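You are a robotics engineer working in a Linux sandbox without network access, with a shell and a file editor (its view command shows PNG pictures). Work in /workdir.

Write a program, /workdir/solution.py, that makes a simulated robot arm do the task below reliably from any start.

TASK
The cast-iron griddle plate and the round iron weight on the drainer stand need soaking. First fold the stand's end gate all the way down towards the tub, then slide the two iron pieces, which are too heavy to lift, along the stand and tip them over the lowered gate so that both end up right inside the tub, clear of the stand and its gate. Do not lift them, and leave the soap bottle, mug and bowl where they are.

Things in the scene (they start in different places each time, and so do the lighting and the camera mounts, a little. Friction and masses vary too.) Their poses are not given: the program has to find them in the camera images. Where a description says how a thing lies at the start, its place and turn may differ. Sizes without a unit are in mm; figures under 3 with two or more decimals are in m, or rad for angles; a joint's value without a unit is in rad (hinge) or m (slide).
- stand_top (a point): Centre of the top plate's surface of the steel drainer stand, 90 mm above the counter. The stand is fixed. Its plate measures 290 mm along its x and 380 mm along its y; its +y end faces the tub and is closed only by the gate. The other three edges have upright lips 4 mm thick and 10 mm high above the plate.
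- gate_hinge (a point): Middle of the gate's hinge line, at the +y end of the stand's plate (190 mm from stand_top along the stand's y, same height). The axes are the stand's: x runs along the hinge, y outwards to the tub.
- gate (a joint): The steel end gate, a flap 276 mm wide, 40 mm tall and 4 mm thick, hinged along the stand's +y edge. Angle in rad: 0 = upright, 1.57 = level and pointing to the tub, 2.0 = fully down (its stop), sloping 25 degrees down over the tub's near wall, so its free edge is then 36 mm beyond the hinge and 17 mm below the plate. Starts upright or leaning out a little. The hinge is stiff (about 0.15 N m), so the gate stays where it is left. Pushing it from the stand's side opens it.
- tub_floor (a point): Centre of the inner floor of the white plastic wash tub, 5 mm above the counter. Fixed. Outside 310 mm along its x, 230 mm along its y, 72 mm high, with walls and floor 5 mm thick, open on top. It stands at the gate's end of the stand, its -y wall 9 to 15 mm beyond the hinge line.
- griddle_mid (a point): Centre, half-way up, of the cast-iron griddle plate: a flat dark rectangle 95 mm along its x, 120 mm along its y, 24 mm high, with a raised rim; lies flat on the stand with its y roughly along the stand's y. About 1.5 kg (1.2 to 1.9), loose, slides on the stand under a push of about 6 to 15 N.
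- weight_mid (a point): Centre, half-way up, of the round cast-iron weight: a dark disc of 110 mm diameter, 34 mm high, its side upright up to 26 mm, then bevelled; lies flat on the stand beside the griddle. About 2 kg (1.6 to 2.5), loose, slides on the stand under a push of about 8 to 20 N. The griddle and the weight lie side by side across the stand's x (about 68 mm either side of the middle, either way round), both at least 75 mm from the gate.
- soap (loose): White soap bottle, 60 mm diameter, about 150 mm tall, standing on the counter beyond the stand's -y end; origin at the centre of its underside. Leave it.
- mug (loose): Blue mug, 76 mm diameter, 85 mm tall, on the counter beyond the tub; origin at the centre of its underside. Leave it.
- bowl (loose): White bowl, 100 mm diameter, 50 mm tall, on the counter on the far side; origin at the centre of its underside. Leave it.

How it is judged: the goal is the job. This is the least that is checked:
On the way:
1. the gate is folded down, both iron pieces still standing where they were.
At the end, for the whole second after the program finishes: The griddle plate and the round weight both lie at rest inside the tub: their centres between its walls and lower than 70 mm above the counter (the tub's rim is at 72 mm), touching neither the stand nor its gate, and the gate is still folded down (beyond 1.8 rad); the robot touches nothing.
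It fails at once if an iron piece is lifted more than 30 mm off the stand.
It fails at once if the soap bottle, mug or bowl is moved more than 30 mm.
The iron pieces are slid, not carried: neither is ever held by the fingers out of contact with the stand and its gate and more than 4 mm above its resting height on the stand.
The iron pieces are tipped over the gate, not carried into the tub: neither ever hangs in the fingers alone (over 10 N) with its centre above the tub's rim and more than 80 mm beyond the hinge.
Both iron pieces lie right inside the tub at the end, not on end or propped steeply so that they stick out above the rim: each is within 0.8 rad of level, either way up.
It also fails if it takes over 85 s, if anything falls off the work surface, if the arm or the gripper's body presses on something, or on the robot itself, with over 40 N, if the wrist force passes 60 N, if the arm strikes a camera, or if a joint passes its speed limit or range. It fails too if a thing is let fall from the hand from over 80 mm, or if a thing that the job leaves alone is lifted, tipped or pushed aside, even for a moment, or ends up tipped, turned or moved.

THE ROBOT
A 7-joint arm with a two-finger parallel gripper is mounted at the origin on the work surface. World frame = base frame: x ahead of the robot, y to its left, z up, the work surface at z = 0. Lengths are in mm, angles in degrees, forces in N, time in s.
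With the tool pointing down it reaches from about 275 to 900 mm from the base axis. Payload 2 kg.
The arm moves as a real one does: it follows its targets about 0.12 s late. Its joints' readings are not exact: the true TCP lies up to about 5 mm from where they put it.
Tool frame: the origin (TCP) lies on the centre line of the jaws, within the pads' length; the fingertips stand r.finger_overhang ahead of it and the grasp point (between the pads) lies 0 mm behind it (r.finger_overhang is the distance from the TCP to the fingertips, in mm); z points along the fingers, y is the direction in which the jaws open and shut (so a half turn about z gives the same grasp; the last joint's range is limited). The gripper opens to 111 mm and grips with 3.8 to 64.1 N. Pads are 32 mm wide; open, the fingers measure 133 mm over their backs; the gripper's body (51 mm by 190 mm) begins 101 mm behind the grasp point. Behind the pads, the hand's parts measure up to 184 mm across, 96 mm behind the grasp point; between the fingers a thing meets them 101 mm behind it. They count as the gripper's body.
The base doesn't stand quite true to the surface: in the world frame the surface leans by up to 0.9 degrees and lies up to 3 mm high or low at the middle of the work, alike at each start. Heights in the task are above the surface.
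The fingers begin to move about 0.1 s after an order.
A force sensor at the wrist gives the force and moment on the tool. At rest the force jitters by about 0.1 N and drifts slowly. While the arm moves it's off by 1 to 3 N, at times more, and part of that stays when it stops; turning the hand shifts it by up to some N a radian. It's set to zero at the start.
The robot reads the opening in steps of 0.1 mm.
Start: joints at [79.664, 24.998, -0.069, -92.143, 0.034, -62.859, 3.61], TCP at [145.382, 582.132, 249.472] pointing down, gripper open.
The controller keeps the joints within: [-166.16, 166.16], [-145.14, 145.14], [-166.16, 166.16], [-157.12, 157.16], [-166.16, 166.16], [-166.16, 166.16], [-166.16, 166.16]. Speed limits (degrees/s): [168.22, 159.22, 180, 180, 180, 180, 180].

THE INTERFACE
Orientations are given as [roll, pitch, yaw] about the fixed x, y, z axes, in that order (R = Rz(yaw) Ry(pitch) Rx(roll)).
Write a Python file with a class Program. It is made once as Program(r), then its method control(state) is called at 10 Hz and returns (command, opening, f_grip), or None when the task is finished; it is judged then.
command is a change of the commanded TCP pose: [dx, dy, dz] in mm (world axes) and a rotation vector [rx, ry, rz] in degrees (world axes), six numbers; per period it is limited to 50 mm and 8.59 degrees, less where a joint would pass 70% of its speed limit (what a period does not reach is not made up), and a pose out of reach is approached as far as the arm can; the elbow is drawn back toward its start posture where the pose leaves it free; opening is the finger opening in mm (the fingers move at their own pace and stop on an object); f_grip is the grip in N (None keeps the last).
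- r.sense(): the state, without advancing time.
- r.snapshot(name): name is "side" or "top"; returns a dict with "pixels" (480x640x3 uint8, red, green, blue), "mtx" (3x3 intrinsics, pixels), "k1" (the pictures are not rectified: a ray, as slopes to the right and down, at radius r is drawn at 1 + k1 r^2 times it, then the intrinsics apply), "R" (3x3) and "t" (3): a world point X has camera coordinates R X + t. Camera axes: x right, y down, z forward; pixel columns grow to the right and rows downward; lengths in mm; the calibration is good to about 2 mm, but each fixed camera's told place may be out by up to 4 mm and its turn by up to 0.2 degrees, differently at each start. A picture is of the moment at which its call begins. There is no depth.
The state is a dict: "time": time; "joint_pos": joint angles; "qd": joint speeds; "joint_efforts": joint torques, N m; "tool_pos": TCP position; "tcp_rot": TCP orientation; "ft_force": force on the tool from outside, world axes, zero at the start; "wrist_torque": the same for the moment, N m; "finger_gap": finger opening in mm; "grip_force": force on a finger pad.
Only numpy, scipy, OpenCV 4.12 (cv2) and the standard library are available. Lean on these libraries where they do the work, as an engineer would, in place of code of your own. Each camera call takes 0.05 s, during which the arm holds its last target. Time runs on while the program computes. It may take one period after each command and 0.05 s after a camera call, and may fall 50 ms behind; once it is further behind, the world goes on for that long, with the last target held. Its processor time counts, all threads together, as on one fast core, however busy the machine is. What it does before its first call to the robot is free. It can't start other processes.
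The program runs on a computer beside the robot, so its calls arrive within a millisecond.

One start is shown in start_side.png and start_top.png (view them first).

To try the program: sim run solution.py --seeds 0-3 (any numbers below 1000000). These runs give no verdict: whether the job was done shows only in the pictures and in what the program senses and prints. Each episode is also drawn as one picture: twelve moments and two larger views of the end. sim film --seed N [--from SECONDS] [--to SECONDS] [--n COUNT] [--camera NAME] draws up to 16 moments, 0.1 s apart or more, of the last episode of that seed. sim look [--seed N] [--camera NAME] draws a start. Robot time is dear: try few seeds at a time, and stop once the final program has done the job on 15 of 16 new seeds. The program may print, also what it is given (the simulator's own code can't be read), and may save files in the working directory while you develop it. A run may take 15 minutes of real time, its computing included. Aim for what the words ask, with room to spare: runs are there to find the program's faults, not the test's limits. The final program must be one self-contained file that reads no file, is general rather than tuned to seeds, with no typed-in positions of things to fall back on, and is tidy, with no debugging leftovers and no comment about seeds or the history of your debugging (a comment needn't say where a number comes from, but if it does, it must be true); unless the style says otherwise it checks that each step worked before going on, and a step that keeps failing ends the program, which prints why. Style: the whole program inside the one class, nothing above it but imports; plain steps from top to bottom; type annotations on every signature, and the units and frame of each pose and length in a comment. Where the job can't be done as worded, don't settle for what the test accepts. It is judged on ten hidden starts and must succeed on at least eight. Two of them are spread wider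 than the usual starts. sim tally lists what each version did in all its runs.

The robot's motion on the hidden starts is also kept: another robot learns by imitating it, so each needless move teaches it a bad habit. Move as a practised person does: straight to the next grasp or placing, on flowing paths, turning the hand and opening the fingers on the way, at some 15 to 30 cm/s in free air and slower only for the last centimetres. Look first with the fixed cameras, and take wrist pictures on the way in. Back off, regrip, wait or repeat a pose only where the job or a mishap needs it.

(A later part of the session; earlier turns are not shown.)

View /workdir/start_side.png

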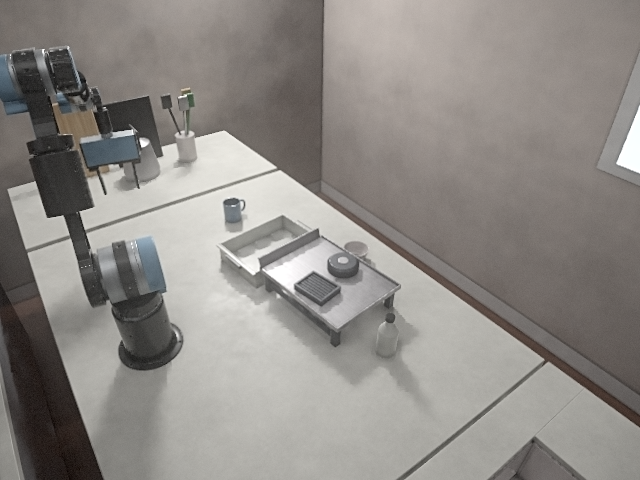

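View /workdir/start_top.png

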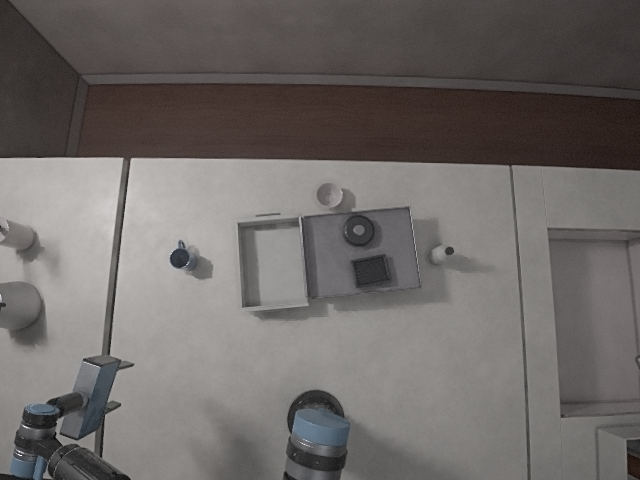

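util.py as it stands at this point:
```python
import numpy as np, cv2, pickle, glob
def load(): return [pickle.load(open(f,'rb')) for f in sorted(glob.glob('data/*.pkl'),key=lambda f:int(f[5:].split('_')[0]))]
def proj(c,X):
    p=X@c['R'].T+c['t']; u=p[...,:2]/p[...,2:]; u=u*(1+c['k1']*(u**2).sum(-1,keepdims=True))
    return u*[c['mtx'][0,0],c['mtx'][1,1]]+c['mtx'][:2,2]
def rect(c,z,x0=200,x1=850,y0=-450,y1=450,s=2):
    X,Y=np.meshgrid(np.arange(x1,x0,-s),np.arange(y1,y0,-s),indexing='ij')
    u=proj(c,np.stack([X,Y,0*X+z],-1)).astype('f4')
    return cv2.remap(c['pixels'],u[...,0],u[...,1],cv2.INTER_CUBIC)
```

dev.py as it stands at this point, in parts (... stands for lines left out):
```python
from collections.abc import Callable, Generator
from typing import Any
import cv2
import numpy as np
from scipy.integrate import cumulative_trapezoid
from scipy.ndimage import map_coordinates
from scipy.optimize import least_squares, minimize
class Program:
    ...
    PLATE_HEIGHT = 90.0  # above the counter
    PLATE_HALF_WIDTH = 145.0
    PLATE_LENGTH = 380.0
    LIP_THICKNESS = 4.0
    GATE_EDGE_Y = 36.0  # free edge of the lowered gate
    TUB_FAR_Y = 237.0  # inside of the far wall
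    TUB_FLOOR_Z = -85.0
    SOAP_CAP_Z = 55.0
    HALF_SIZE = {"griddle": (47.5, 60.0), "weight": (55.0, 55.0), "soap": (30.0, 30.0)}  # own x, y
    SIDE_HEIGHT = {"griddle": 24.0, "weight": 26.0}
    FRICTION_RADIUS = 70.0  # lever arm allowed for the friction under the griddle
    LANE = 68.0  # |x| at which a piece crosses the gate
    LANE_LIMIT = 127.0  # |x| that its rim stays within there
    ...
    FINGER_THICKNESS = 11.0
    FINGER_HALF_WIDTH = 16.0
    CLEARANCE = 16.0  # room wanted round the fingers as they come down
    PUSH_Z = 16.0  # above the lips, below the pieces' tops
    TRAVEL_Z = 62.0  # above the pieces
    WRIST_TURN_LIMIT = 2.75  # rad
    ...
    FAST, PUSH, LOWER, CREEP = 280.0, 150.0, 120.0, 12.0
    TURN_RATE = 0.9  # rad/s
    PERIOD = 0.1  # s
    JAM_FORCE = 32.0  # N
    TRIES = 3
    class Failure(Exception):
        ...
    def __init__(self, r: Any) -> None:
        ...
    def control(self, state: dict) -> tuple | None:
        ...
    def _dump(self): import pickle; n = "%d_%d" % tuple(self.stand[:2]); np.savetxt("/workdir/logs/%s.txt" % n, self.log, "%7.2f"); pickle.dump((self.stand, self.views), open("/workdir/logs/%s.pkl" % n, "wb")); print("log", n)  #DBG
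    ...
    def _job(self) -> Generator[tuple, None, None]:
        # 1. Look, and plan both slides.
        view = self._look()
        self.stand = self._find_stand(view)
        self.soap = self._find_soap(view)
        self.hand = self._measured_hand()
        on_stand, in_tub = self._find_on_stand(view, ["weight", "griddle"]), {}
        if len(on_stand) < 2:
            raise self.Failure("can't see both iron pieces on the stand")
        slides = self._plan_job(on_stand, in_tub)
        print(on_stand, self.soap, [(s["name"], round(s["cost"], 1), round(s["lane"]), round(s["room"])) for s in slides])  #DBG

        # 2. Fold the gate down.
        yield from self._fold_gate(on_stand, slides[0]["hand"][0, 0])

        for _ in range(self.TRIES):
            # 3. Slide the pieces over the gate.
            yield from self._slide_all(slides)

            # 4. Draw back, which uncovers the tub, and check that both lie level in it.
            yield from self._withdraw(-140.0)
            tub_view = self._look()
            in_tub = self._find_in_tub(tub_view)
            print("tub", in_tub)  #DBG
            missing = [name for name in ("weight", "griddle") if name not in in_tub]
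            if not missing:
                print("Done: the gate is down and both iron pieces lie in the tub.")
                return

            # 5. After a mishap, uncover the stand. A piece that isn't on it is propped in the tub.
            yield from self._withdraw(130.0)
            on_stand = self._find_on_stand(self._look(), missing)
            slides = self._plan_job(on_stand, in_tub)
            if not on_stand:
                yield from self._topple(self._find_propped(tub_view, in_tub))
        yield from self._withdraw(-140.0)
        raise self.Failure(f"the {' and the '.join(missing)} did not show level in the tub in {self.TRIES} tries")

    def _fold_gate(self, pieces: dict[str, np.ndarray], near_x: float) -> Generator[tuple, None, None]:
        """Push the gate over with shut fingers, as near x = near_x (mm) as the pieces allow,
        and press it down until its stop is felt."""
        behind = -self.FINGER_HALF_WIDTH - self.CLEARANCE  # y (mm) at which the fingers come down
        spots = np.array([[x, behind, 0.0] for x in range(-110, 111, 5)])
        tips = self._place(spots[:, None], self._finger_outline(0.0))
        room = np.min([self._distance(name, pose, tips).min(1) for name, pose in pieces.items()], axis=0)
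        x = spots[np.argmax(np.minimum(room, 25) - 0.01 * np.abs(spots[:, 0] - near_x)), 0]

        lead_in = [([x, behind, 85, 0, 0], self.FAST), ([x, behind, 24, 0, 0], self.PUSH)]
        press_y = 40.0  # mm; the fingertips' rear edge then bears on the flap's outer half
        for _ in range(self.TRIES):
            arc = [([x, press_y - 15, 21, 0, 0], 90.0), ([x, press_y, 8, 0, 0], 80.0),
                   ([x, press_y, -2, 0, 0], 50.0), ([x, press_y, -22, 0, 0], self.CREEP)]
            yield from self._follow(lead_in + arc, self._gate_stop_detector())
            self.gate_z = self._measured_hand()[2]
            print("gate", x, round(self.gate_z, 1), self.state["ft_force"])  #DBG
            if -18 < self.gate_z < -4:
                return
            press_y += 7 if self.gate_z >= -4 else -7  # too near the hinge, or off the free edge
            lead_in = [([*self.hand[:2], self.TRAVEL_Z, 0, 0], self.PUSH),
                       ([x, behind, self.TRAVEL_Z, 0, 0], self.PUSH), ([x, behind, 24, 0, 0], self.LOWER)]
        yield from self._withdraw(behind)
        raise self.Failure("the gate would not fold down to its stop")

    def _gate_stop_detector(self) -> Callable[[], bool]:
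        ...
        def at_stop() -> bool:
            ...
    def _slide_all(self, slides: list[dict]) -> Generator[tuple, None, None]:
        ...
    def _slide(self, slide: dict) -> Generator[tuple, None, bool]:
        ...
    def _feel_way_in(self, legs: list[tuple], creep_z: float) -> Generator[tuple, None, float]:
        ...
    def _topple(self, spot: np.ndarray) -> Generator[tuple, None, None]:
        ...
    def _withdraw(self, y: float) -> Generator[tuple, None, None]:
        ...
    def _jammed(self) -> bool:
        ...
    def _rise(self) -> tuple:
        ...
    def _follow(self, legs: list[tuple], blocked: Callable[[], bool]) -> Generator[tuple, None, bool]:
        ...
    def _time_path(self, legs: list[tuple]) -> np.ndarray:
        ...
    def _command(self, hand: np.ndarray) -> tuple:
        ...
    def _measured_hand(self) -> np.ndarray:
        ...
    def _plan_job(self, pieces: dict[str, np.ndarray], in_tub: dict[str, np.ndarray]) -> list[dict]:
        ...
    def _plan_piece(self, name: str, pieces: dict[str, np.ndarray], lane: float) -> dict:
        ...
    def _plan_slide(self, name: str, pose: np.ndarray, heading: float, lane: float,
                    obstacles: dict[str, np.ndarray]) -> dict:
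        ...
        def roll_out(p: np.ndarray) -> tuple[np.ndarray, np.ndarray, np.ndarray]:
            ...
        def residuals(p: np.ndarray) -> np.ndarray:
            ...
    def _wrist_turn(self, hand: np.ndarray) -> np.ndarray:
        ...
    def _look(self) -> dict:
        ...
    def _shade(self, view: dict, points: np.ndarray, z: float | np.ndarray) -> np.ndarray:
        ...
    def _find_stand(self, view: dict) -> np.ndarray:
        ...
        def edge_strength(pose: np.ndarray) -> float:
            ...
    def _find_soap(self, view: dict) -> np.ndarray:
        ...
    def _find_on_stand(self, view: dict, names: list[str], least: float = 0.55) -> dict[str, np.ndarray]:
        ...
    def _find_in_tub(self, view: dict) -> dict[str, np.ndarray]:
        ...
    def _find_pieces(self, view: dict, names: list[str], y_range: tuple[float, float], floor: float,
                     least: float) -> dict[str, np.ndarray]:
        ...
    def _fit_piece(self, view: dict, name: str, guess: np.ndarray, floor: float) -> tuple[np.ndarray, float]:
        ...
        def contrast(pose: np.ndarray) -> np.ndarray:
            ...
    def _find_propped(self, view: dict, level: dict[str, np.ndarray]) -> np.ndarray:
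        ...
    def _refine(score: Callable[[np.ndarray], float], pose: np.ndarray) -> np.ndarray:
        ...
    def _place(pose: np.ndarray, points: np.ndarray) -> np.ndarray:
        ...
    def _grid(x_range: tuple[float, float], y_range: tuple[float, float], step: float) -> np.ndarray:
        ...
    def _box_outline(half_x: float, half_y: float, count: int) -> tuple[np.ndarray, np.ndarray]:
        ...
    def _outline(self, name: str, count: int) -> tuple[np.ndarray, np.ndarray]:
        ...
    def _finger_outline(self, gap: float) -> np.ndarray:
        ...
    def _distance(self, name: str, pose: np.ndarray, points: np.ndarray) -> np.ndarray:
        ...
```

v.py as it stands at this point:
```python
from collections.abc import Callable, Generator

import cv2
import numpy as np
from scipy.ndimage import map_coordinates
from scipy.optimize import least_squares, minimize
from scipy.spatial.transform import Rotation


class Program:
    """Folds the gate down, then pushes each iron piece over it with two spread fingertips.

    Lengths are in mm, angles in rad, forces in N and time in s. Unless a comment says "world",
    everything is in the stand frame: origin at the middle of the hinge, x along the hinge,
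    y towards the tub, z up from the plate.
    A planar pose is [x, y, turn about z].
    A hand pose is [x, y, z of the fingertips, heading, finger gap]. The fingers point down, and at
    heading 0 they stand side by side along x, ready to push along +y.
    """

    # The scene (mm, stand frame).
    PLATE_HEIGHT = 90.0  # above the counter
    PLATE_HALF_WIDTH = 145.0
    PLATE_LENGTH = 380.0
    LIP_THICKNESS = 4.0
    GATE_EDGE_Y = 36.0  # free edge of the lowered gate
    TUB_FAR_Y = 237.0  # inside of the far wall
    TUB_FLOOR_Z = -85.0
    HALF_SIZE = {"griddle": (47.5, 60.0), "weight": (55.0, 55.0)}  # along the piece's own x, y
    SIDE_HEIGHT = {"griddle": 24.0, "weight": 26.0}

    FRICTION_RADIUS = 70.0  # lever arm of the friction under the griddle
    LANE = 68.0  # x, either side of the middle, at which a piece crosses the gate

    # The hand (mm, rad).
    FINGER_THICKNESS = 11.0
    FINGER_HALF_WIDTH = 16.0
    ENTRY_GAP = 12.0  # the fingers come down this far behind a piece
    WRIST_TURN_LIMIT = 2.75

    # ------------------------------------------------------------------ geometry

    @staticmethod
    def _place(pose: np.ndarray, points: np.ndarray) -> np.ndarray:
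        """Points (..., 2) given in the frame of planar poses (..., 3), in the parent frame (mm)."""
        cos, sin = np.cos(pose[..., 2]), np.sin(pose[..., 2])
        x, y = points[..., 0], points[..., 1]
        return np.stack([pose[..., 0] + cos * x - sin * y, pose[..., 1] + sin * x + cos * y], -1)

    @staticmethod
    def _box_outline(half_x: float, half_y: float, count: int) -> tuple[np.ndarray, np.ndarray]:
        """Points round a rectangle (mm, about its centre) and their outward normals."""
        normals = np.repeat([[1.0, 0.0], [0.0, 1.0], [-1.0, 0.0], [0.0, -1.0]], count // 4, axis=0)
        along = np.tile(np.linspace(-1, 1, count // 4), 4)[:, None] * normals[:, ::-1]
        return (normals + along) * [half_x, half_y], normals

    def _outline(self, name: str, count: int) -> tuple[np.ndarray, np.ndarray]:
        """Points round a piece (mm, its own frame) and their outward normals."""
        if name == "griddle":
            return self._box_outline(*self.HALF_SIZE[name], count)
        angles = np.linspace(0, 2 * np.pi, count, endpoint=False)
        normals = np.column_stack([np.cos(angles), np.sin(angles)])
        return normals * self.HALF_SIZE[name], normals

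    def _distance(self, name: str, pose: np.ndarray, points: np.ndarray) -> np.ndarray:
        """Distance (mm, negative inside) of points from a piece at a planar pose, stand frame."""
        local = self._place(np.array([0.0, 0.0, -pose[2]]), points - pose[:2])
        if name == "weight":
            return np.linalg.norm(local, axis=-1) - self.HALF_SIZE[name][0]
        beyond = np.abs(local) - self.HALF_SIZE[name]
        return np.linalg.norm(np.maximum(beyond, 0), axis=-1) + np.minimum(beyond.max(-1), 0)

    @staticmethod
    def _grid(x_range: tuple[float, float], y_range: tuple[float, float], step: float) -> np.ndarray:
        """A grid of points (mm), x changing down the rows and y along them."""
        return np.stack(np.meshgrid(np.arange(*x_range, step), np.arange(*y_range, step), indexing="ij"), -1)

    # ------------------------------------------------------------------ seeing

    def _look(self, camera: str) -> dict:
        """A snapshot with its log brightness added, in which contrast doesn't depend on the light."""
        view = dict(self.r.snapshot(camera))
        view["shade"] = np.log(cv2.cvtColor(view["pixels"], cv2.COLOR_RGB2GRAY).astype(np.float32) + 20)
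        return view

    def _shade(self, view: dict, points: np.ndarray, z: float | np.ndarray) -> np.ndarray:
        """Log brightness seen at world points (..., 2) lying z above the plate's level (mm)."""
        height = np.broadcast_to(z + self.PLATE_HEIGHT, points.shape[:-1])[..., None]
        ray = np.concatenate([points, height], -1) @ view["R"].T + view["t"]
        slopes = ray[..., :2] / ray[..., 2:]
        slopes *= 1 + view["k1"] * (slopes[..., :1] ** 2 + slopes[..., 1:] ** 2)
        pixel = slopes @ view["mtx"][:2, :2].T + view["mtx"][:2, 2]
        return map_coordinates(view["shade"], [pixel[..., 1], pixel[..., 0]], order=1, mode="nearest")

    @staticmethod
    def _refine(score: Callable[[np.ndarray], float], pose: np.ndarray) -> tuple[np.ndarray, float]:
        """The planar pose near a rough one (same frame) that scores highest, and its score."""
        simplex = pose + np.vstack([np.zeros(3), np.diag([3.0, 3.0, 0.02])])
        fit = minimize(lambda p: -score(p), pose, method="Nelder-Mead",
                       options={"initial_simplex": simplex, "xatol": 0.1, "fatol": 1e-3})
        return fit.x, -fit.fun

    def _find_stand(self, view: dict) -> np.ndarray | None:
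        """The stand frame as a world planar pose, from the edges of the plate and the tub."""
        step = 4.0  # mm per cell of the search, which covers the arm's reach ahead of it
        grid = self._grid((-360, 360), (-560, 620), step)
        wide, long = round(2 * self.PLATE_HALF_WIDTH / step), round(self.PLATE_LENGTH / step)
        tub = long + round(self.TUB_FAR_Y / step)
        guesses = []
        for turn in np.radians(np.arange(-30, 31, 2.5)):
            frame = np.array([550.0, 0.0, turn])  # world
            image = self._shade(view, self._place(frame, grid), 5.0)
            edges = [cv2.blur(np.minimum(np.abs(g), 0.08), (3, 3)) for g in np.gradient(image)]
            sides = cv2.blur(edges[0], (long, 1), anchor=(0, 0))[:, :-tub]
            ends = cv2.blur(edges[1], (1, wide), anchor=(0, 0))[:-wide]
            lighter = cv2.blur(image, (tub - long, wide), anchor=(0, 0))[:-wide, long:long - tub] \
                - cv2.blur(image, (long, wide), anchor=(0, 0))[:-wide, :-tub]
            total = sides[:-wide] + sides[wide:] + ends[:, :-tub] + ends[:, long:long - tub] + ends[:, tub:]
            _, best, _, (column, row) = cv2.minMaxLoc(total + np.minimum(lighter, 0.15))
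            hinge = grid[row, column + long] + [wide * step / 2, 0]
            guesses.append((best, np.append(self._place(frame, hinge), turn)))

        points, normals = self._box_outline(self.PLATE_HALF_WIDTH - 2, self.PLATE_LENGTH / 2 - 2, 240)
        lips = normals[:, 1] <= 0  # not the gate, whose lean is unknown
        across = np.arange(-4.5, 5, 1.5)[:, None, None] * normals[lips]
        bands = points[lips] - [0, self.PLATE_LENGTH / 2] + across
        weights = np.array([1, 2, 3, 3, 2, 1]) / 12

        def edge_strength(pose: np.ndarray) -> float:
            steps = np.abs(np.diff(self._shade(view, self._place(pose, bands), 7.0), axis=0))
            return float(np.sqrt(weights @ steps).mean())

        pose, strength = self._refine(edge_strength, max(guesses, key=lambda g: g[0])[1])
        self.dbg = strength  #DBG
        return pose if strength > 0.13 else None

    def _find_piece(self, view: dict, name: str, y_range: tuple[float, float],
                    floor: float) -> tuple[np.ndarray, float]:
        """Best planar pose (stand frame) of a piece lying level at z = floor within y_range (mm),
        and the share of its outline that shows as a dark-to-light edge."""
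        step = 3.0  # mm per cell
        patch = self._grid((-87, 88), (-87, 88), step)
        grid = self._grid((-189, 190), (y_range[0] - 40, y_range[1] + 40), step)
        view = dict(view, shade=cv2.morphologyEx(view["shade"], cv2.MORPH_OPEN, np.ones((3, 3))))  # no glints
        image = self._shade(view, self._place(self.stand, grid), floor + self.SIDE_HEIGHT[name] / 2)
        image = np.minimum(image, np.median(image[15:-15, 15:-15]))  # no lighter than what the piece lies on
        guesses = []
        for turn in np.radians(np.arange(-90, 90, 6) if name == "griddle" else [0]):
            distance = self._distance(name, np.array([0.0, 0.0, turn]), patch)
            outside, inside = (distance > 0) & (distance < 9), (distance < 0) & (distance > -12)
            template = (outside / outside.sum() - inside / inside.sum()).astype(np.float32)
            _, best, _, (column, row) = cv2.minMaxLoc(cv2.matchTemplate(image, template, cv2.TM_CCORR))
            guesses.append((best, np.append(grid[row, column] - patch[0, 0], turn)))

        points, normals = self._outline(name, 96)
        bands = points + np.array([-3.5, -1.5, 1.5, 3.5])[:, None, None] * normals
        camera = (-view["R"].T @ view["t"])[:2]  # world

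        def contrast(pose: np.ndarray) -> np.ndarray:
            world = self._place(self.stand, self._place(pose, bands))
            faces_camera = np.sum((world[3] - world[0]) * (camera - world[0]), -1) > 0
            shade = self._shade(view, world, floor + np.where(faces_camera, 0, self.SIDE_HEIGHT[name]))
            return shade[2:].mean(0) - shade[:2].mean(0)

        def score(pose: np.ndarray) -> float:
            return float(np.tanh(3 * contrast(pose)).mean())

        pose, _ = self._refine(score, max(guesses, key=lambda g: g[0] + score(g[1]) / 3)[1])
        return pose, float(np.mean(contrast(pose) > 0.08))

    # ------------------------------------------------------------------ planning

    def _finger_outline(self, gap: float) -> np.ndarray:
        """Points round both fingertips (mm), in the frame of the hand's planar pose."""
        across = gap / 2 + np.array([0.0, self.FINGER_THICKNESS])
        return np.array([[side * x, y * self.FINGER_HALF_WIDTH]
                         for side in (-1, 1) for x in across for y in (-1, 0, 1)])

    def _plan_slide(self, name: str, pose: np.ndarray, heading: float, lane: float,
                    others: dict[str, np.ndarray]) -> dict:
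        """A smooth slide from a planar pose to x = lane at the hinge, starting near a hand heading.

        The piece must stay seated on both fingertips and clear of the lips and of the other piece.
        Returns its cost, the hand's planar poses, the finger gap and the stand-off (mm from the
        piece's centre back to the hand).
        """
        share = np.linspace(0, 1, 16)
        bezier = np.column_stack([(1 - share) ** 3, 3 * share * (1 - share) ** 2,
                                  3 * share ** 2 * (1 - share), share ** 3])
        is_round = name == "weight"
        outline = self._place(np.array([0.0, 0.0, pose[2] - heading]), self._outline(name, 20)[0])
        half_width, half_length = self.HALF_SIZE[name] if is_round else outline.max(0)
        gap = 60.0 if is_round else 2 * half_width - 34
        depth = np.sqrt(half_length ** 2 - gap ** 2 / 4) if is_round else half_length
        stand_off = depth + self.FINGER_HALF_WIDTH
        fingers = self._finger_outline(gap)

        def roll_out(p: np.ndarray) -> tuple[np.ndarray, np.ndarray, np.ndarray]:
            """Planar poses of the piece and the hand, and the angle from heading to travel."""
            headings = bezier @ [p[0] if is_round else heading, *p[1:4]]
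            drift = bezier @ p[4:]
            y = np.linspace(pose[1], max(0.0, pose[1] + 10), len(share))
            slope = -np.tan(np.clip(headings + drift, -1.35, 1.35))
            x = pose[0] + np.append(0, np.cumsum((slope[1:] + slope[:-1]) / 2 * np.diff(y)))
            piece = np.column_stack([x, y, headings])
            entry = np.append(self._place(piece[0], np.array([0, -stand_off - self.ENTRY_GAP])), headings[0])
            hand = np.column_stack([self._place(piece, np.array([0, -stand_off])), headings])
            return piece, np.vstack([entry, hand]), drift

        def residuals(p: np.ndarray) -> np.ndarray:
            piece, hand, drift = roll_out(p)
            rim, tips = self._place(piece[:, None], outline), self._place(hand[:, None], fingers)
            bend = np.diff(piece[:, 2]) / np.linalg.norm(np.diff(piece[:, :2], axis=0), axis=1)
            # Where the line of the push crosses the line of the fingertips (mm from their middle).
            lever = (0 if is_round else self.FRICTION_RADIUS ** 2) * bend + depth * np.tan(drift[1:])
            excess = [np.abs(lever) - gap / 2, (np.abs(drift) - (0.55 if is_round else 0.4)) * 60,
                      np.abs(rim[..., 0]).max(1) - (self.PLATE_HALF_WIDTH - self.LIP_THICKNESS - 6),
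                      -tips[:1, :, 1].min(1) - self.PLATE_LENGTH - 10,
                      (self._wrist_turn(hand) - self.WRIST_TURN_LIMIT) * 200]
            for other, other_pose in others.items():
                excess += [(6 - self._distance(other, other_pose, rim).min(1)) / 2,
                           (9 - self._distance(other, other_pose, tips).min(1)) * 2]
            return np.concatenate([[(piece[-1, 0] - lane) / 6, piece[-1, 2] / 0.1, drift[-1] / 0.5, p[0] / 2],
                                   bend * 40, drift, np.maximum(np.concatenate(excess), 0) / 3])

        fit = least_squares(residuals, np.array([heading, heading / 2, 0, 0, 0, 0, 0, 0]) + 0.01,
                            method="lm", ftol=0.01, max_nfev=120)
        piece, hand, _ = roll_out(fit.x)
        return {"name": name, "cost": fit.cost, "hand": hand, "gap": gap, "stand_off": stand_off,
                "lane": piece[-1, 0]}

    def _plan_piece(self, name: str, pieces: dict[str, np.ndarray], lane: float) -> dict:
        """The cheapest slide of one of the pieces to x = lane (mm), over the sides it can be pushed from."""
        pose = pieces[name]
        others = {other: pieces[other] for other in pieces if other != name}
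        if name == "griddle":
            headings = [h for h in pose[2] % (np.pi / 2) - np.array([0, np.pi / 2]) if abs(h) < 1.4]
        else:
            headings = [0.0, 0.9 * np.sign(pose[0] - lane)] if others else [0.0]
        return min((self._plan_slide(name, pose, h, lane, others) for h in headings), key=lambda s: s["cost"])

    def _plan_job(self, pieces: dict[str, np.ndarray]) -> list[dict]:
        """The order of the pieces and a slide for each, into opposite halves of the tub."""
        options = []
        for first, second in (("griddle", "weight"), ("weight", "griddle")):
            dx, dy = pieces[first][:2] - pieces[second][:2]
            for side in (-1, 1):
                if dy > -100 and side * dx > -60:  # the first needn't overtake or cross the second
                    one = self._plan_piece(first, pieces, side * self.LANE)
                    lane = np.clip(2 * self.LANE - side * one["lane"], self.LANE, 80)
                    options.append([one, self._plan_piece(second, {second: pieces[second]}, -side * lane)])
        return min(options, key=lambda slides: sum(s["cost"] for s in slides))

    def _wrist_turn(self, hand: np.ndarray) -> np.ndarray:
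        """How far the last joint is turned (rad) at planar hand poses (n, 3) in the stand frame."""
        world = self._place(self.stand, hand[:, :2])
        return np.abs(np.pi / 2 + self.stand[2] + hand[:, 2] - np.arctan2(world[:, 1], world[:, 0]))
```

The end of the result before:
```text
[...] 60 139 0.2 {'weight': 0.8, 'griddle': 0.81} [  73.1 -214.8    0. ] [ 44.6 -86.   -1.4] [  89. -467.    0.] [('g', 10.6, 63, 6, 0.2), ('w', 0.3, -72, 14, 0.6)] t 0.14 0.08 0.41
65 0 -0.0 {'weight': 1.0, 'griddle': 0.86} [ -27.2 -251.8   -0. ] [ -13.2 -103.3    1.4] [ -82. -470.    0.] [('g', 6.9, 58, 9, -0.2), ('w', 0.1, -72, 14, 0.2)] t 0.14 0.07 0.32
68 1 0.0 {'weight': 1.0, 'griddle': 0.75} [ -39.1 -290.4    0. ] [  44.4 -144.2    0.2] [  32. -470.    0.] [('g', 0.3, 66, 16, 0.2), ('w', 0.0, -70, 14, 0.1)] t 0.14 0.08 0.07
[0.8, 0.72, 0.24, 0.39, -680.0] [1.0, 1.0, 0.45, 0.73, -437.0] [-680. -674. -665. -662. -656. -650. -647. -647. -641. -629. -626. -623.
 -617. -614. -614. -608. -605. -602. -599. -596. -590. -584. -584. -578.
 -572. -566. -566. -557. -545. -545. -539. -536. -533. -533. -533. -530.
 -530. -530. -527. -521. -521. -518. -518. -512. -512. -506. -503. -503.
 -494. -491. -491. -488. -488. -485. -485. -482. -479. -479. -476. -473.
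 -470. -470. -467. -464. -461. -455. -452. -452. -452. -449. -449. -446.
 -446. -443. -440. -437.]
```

```bash
cd /workdir; for s in 5 6 7 8 120 121 122 123 146 147 148 149 150 151 152 153 154 155; do echo $s $(sim look --seed $s --camera top | cut -d' ' -f2); done > map.txt; python3 -c "
from util import *
D=pickle.load(open('all.pkl','rb'))
for l in open('map.txt'):
    s,f=l.split(); im=cv2.imread(f)[...,::-1].astype(int); print(s,np.argmin([np.abs(im-d['top'][0]['pixels']).mean() for d in D]),end='; ')"; rm pics/look*; echo; sim run dev.py --seeds 0-2
```

```text
5 5; 6 6; 7 7; 8 8; 120 29; 121 30; 122 31; 123 32; 146 57; 147 59; 148 60; 149 61; 150 62; 151 63; 152 64; 153 65; 154 66; 155 67; 
seed 0: ran (18.28 s, 0.23 s of it while the program computed)
  peaks (forces smoothed over 0.04 s; joint_speed as a share of its limit): {'wrist_N': 20.37, 'joint_speed': 0.23}
  printed:
    {'weight': array([ -49.56, -135.96,    0.02]), 'griddle': array([  56.92, -276.15,   -1.56])} [  53. -503.    0.] [('weight', np.float64(0.2), -67, 14), ('griddle', np.float64(0.0), 67, 16)]
    gate -60.0 -11.4 [-2.9  -0.1  20.45]
    relook {'griddle': array([  56.5 , -275.56,   -1.56])}
    tub {'weight': array([-65.89, 134.72,   0.03]), 'griddle': array([ 63.64, 126.52,  -1.39])}
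    Done: the gate is down and both iron pieces lie in the tub.
    log 571_35
seed 1: ran (18.27 s, 0.33 s of it while the program computed)
  peaks (forces smoothed over 0.04 s; joint_speed as a share of its limit): {'wrist_N': 20.32, 'joint_speed': 0.37}
  printed:
    {'weight': array([-11.36, -96.41,   0.02]), 'griddle': array([ -34.84, -258.07,    0.53])} [-103. -680.    0.] [('weight', np.float64(0.6), -67, 14), ('griddle', np.float64(0.3), 67, 16)]
    gate 65.0 -13.8 [-1.41 -0.4  19.17]
    relook {'griddle': array([ -35.21, -258.13,    0.54])}
    tub {'weight': array([-69.92, 133.67,   0.02]), 'griddle': array([ 64.56, 117.17,  -1.38])}
    Done: the gate is down and both iron pieces lie in the tub.
    log 520_240
seed 2: ran (18.86 s, 0.21 s of it while the program computed)
  peaks (forces smoothed over 0.04 s; joint_speed as a share of its limit): {'wrist_N': 20.97, 'joint_speed': 0.24}
  printed:
    {'weight': array([ -70.99, -181.05,    0.02]), 'griddle': array([  37.25, -309.58,   -1.42])} [  32. -512.    0.] [('weight', np.float64(0.0), -68, 14), ('griddle', np.float64(0.0), 67, 16)]
    gate -85.0 -11.4 [-2.28 -1.18 21.36]
    relook {'griddle': array([  37.76, -302.94,   -1.43])}
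    tub {'weight': array([-63.49, 129.12,   0.  ]), 'griddle': array([ 60.05, 110.92,  -1.4 ])}
    Done: the gate is down and both iron pieces lie in the tub.
    log 583_62
seed 0 drawn, picture: /workdir/pics/film_23_0.png
seed 1 drawn, picture: /workdir/pics/film_23_1.png
seed 2 drawn, picture: /workdir/pics/film_23_2.png
3 run
```

```bash
cd /workdir; sed -i 's/round(s\["cost"\], 1)/round(float(s["cost"]), 1)/' dev.py; for s in 6 122 148 153; do sim run dev.py --seeds $s-$s > o$s.txt & done; wait; cat o6.txt o122.txt o148.txt o153.txt; cat > ends.py <<'E'
from util import *
import sys,os,dev
P=dev.Program.__new__(dev.Program); ims=[]
for f in sorted(glob.glob('logs/*.pkl'),key=os.path.getmtime)[-int(sys.argv[1]):]:
    P.stand,V=pickle.load(open(f,'rb'))
    for v in ([V[0],V[1],V[-1]] if len(sys.argv)<3 else V):
        g=P._grid((-190,190),(-440,280),1.25); im=np.exp(P._shade(v,P._place(P.stand,g),0.))-20
        im=np.clip(im*1.3,0,255).astype('u1'); cv2.putText(im,f[5:-4],(5,18),0,.6,255); ims.append(im)
ims+=[ims[0]*0]*(-len(ims)%3)
cv2.imwrite('m.png',np.vstack([np.hstack(ims[i:i+3]) for i in range(0,len(ims),3)]))
E
python3 ends.py 7
```

View /workdir/m.png

```text
seed 6: ran (17.97 s, 0.42 s of it while the program computed)
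  peaks (forces smoothed over 0.04 s; joint_speed as a share of its limit): {'wrist_N': 21.39, 'joint_speed': 0.23}
  printed:
    {'weight': array([  35.29, -275.92,   -0.  ]), 'griddle': array([  0.13, -89.39,  -1.32])} [ 101. -665.    0.] [('griddle', 1.6, -60, 16), ('weight', 0.1, 72, 14)]
    gate 90.0 -10.1 [-4.59 -2.12 20.91]
    relook {'weight': array([  35.2 , -275.89,   -0.  ])}
    tub {'weight': array([ 66.91, 146.5 ,   0.04]), 'griddle': array([-51.31, 116.53,   1.43])}
    Done: the gate is down and both iron pieces lie in the tub.
    log 542_198
seed 6 drawn, picture: /workdir/pics/film_25_6.png
1 run
seed 122: ran (18.82 s, 0.38 s of it while the program computed)
  peaks (forces smoothed over 0.04 s; joint_speed as a share of its limit): {'wrist_N': 23.6, 'joint_speed': 0.24}
  printed:
    {'weight': array([ -15.43, -287.7 ,   -0.  ]), 'griddle': array([ -60.24, -123.01,   -0.02])} [  38. -536.    0.] [('weight', 0.2, 69, 14), ('griddle', 0.0, -67, 16)]
    gate 20.0 -10.1 [-2.16 -0.59 23.05]
    relook {'griddle': array([ -59.88, -121.97,   -0.02])}
    tub {'weight': array([ 60.96, 128.76,   0.04]), 'griddle': array([-58.64, 132.99,   0.28])}
    Done: the gate is down and both iron pieces lie in the tub.
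    log 511_32
seed 122 drawn, picture: /workdir/pics/film_27_122.png
1 run
seed 148: ran (19.37 s, 0.52 s of it while the program computed)
  peaks (forces smoothed over 0.04 s; joint_speed as a share of its limit): {'wrist_N': 36.22, 'joint_speed': 0.32}
  printed:
    {'weight': array([  72.91, -214.31,    0.  ]), 'griddle': array([ 43.85, -83.64,  -1.36])} [  89. -470.    0.] [('griddle', 8.8, 62, 7), ('weight', 0.3, -72, 14)]
    gate -65.0 -10.0 [-2.2  -0.74 36.51]
    relook {'weight': array([  72.68, -214.23,    0.01])}
    tub {'weight': array([-70.73, 125.94,   0.01]), 'griddle': array([ 57.99, 119.61,   1.31])}
    Done: the gate is down and both iron pieces lie in the tub.
    log 465_-5
seed 148 drawn, picture: /workdir/pics/film_26_148.png
1 run
seed 153: ran (19.37 s, 0.52 s of it while the program computed)
  peaks (forces smoothed over 0.04 s; joint_speed as a share of its limit): {'wrist_N': 26.37, 'joint_speed': 0.27}
  printed:
    {'weight': array([ -28.  , -247.82,   -0.  ]), 'griddle': array([-12.96, -95.24,   1.36])} [ -85. -473.    0.] [('griddle', 5.2, 55, 11), ('weight', 0.1, -72, 14)]
    gate -105.0 -13.0 [-3.41  0.04 26.01]
    relook {'weight': array([ -28. , -247.8,    0. ])}
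    tub {'weight': array([-72.15, 127.65,   0.03]), 'griddle': array([ 41.91, 113.16,  -1.43])}
    Done: the gate is down and both iron pieces lie in the tub.
    log 606_45
seed 153 drawn, picture: /workdir/pics/film_24_153.png
1 run
```

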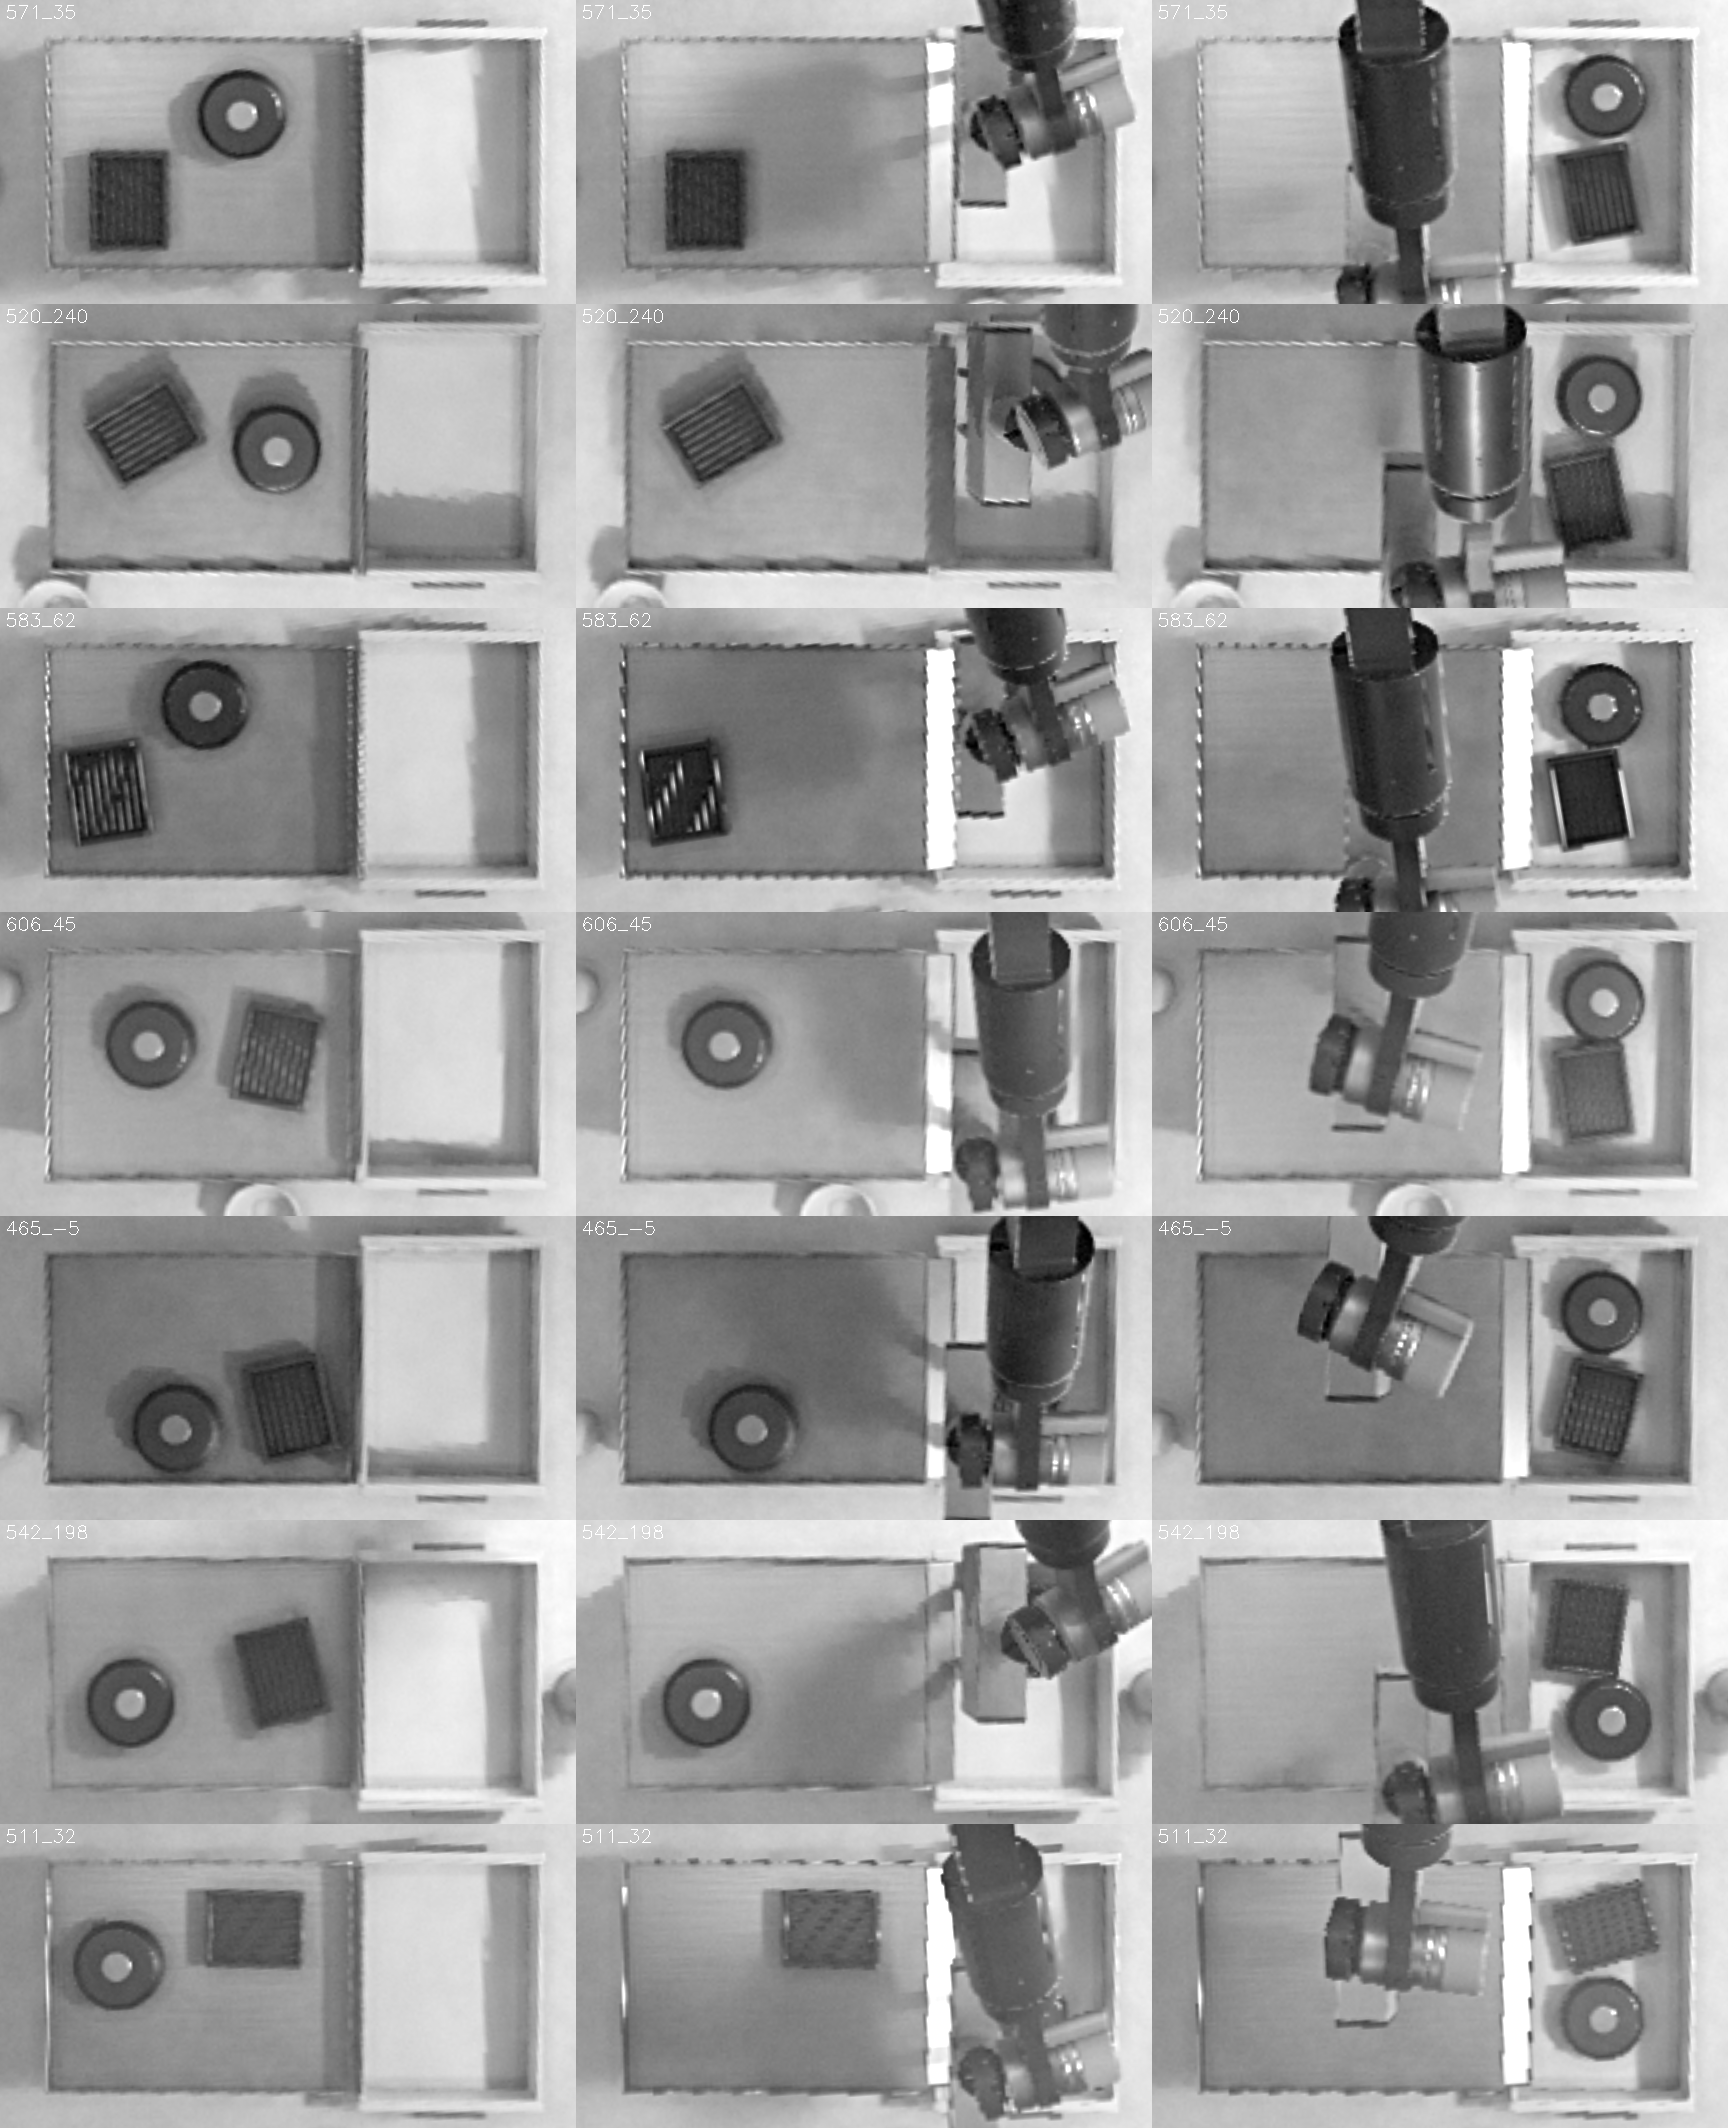

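```bash
cd /workdir; python3 - <<'E'
s=open('dev.py').read()
def rep(a,b):
    global s
    assert a in s,a
    s=s.replace(a,b)
rep('''        return pose, float(np.mean(contrast(pose) > 0.08))
''','''        inner, outer = self._shade(view, self._place(self.stand, self._place(pose, wide_bands)), floor + 12)
        return pose, float(np.mean((contrast(pose) > 0.06) & (outer > np.median(inner) + 0.1)))
''')
rep('''        camera = (-view''','''        wide_bands = np.array([0.8 * points, points + 6 * normals])
        camera = (-view''')
rep("self._withdraw(-140.0)","self._withdraw(-170.0)")
rep("press_y = 40.0","press_y = 38.0"); rep("[x, press_y, -2, 0, 0]","[x, press_y, -1, 0, 0]")
open('dev.py','w').write(s)
E
cat > tf.py <<'E'
from util import *
import dev
np.set_printoptions(suppress=True,precision=2,linewidth=200)
P=dev.Program.__new__(dev.Program); P.views=[]
def feats(v,n,tub):
    fl=-85 if tub else 0
    p=P._find_pieces(v,[n],(20,237) if tub else (-380,36),fl,0)[n]; pts,nr=P._outline(n,96)
    i,o=P._shade(v,P._place(P.stand,P._place(p,np.array([.8*pts,pts+6*nr]))),fl+12)
    return [P.sh[n],np.median(o)-np.median(i)]
R={}
for f in glob.glob('logs/*.pkl'):
    P.stand,V=pickle.load(open(f,'rb'))
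    print(f,'mid',np.array([feats(V[1],n,0) for n in ('weight','griddle')]).ravel(),'end',np.array([feats(V[-1],n,1) for n in ('weight','griddle')]).ravel())
class Rr:
    def snapshot(s,n): return s.d[n][0]
P.r=Rr(); A=[]
for d in pickle.load(open('all.pkl','rb')):
    P.r.d=d; v=P._look(); P.stand=P._find_stand(v); A.append(np.ravel([feats(v,n,t) for t in (0,1) for n in ('weight','griddle')]))
A=np.sort(A,0); print(A[[0,1,2,38,-3,-2,-1]])
E
OMP_NUM_THREADS=1 python3 tf.py
```

```text
logs/583_62.pkl mid [0.69 0.44 0.96 0.72] end [0.91 0.53 0.89 0.98]
logs/571_35.pkl mid [0.71 0.48 1.   0.76] end [0.97 0.46 0.98 0.69]
logs/606_45.pkl mid [1.   0.37 0.42 0.4 ] end [0.72 0.2  0.68 0.18]
logs/542_198.pkl mid [1.   0.41 0.47 0.41] end [0.88 0.39 0.9  0.43]
logs/511_32.pkl mid [0.39 0.2  0.98 0.37] end [0.97 0.34 0.93 0.31]
logs/465_-5.pkl mid [0.76 0.17 0.57 0.25] end [0.92 0.36 0.93 0.42]
logs/520_240.pkl mid [0.64 0.2  0.97 0.42] end [0.93 0.52 0.97 0.57]
[[0.62 0.25 0.69 0.21 0.   0.06 0.25 0.16]
 [0.76 0.26 0.75 0.37 0.   0.09 0.25 0.16]
 [0.85 0.26 0.78 0.37 0.2  0.12 0.36 0.23]
 [1.   0.48 0.99 0.7  0.31 0.28 0.5  0.39]
 [1.   0.65 1.   0.94 0.39 0.39 0.72 0.51]
 [1.   0.67 1.   0.98 0.4  0.41 0.72 0.52]
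 [1.   0.68 1.   1.03 0.44 0.41 0.75 0.54]]
```

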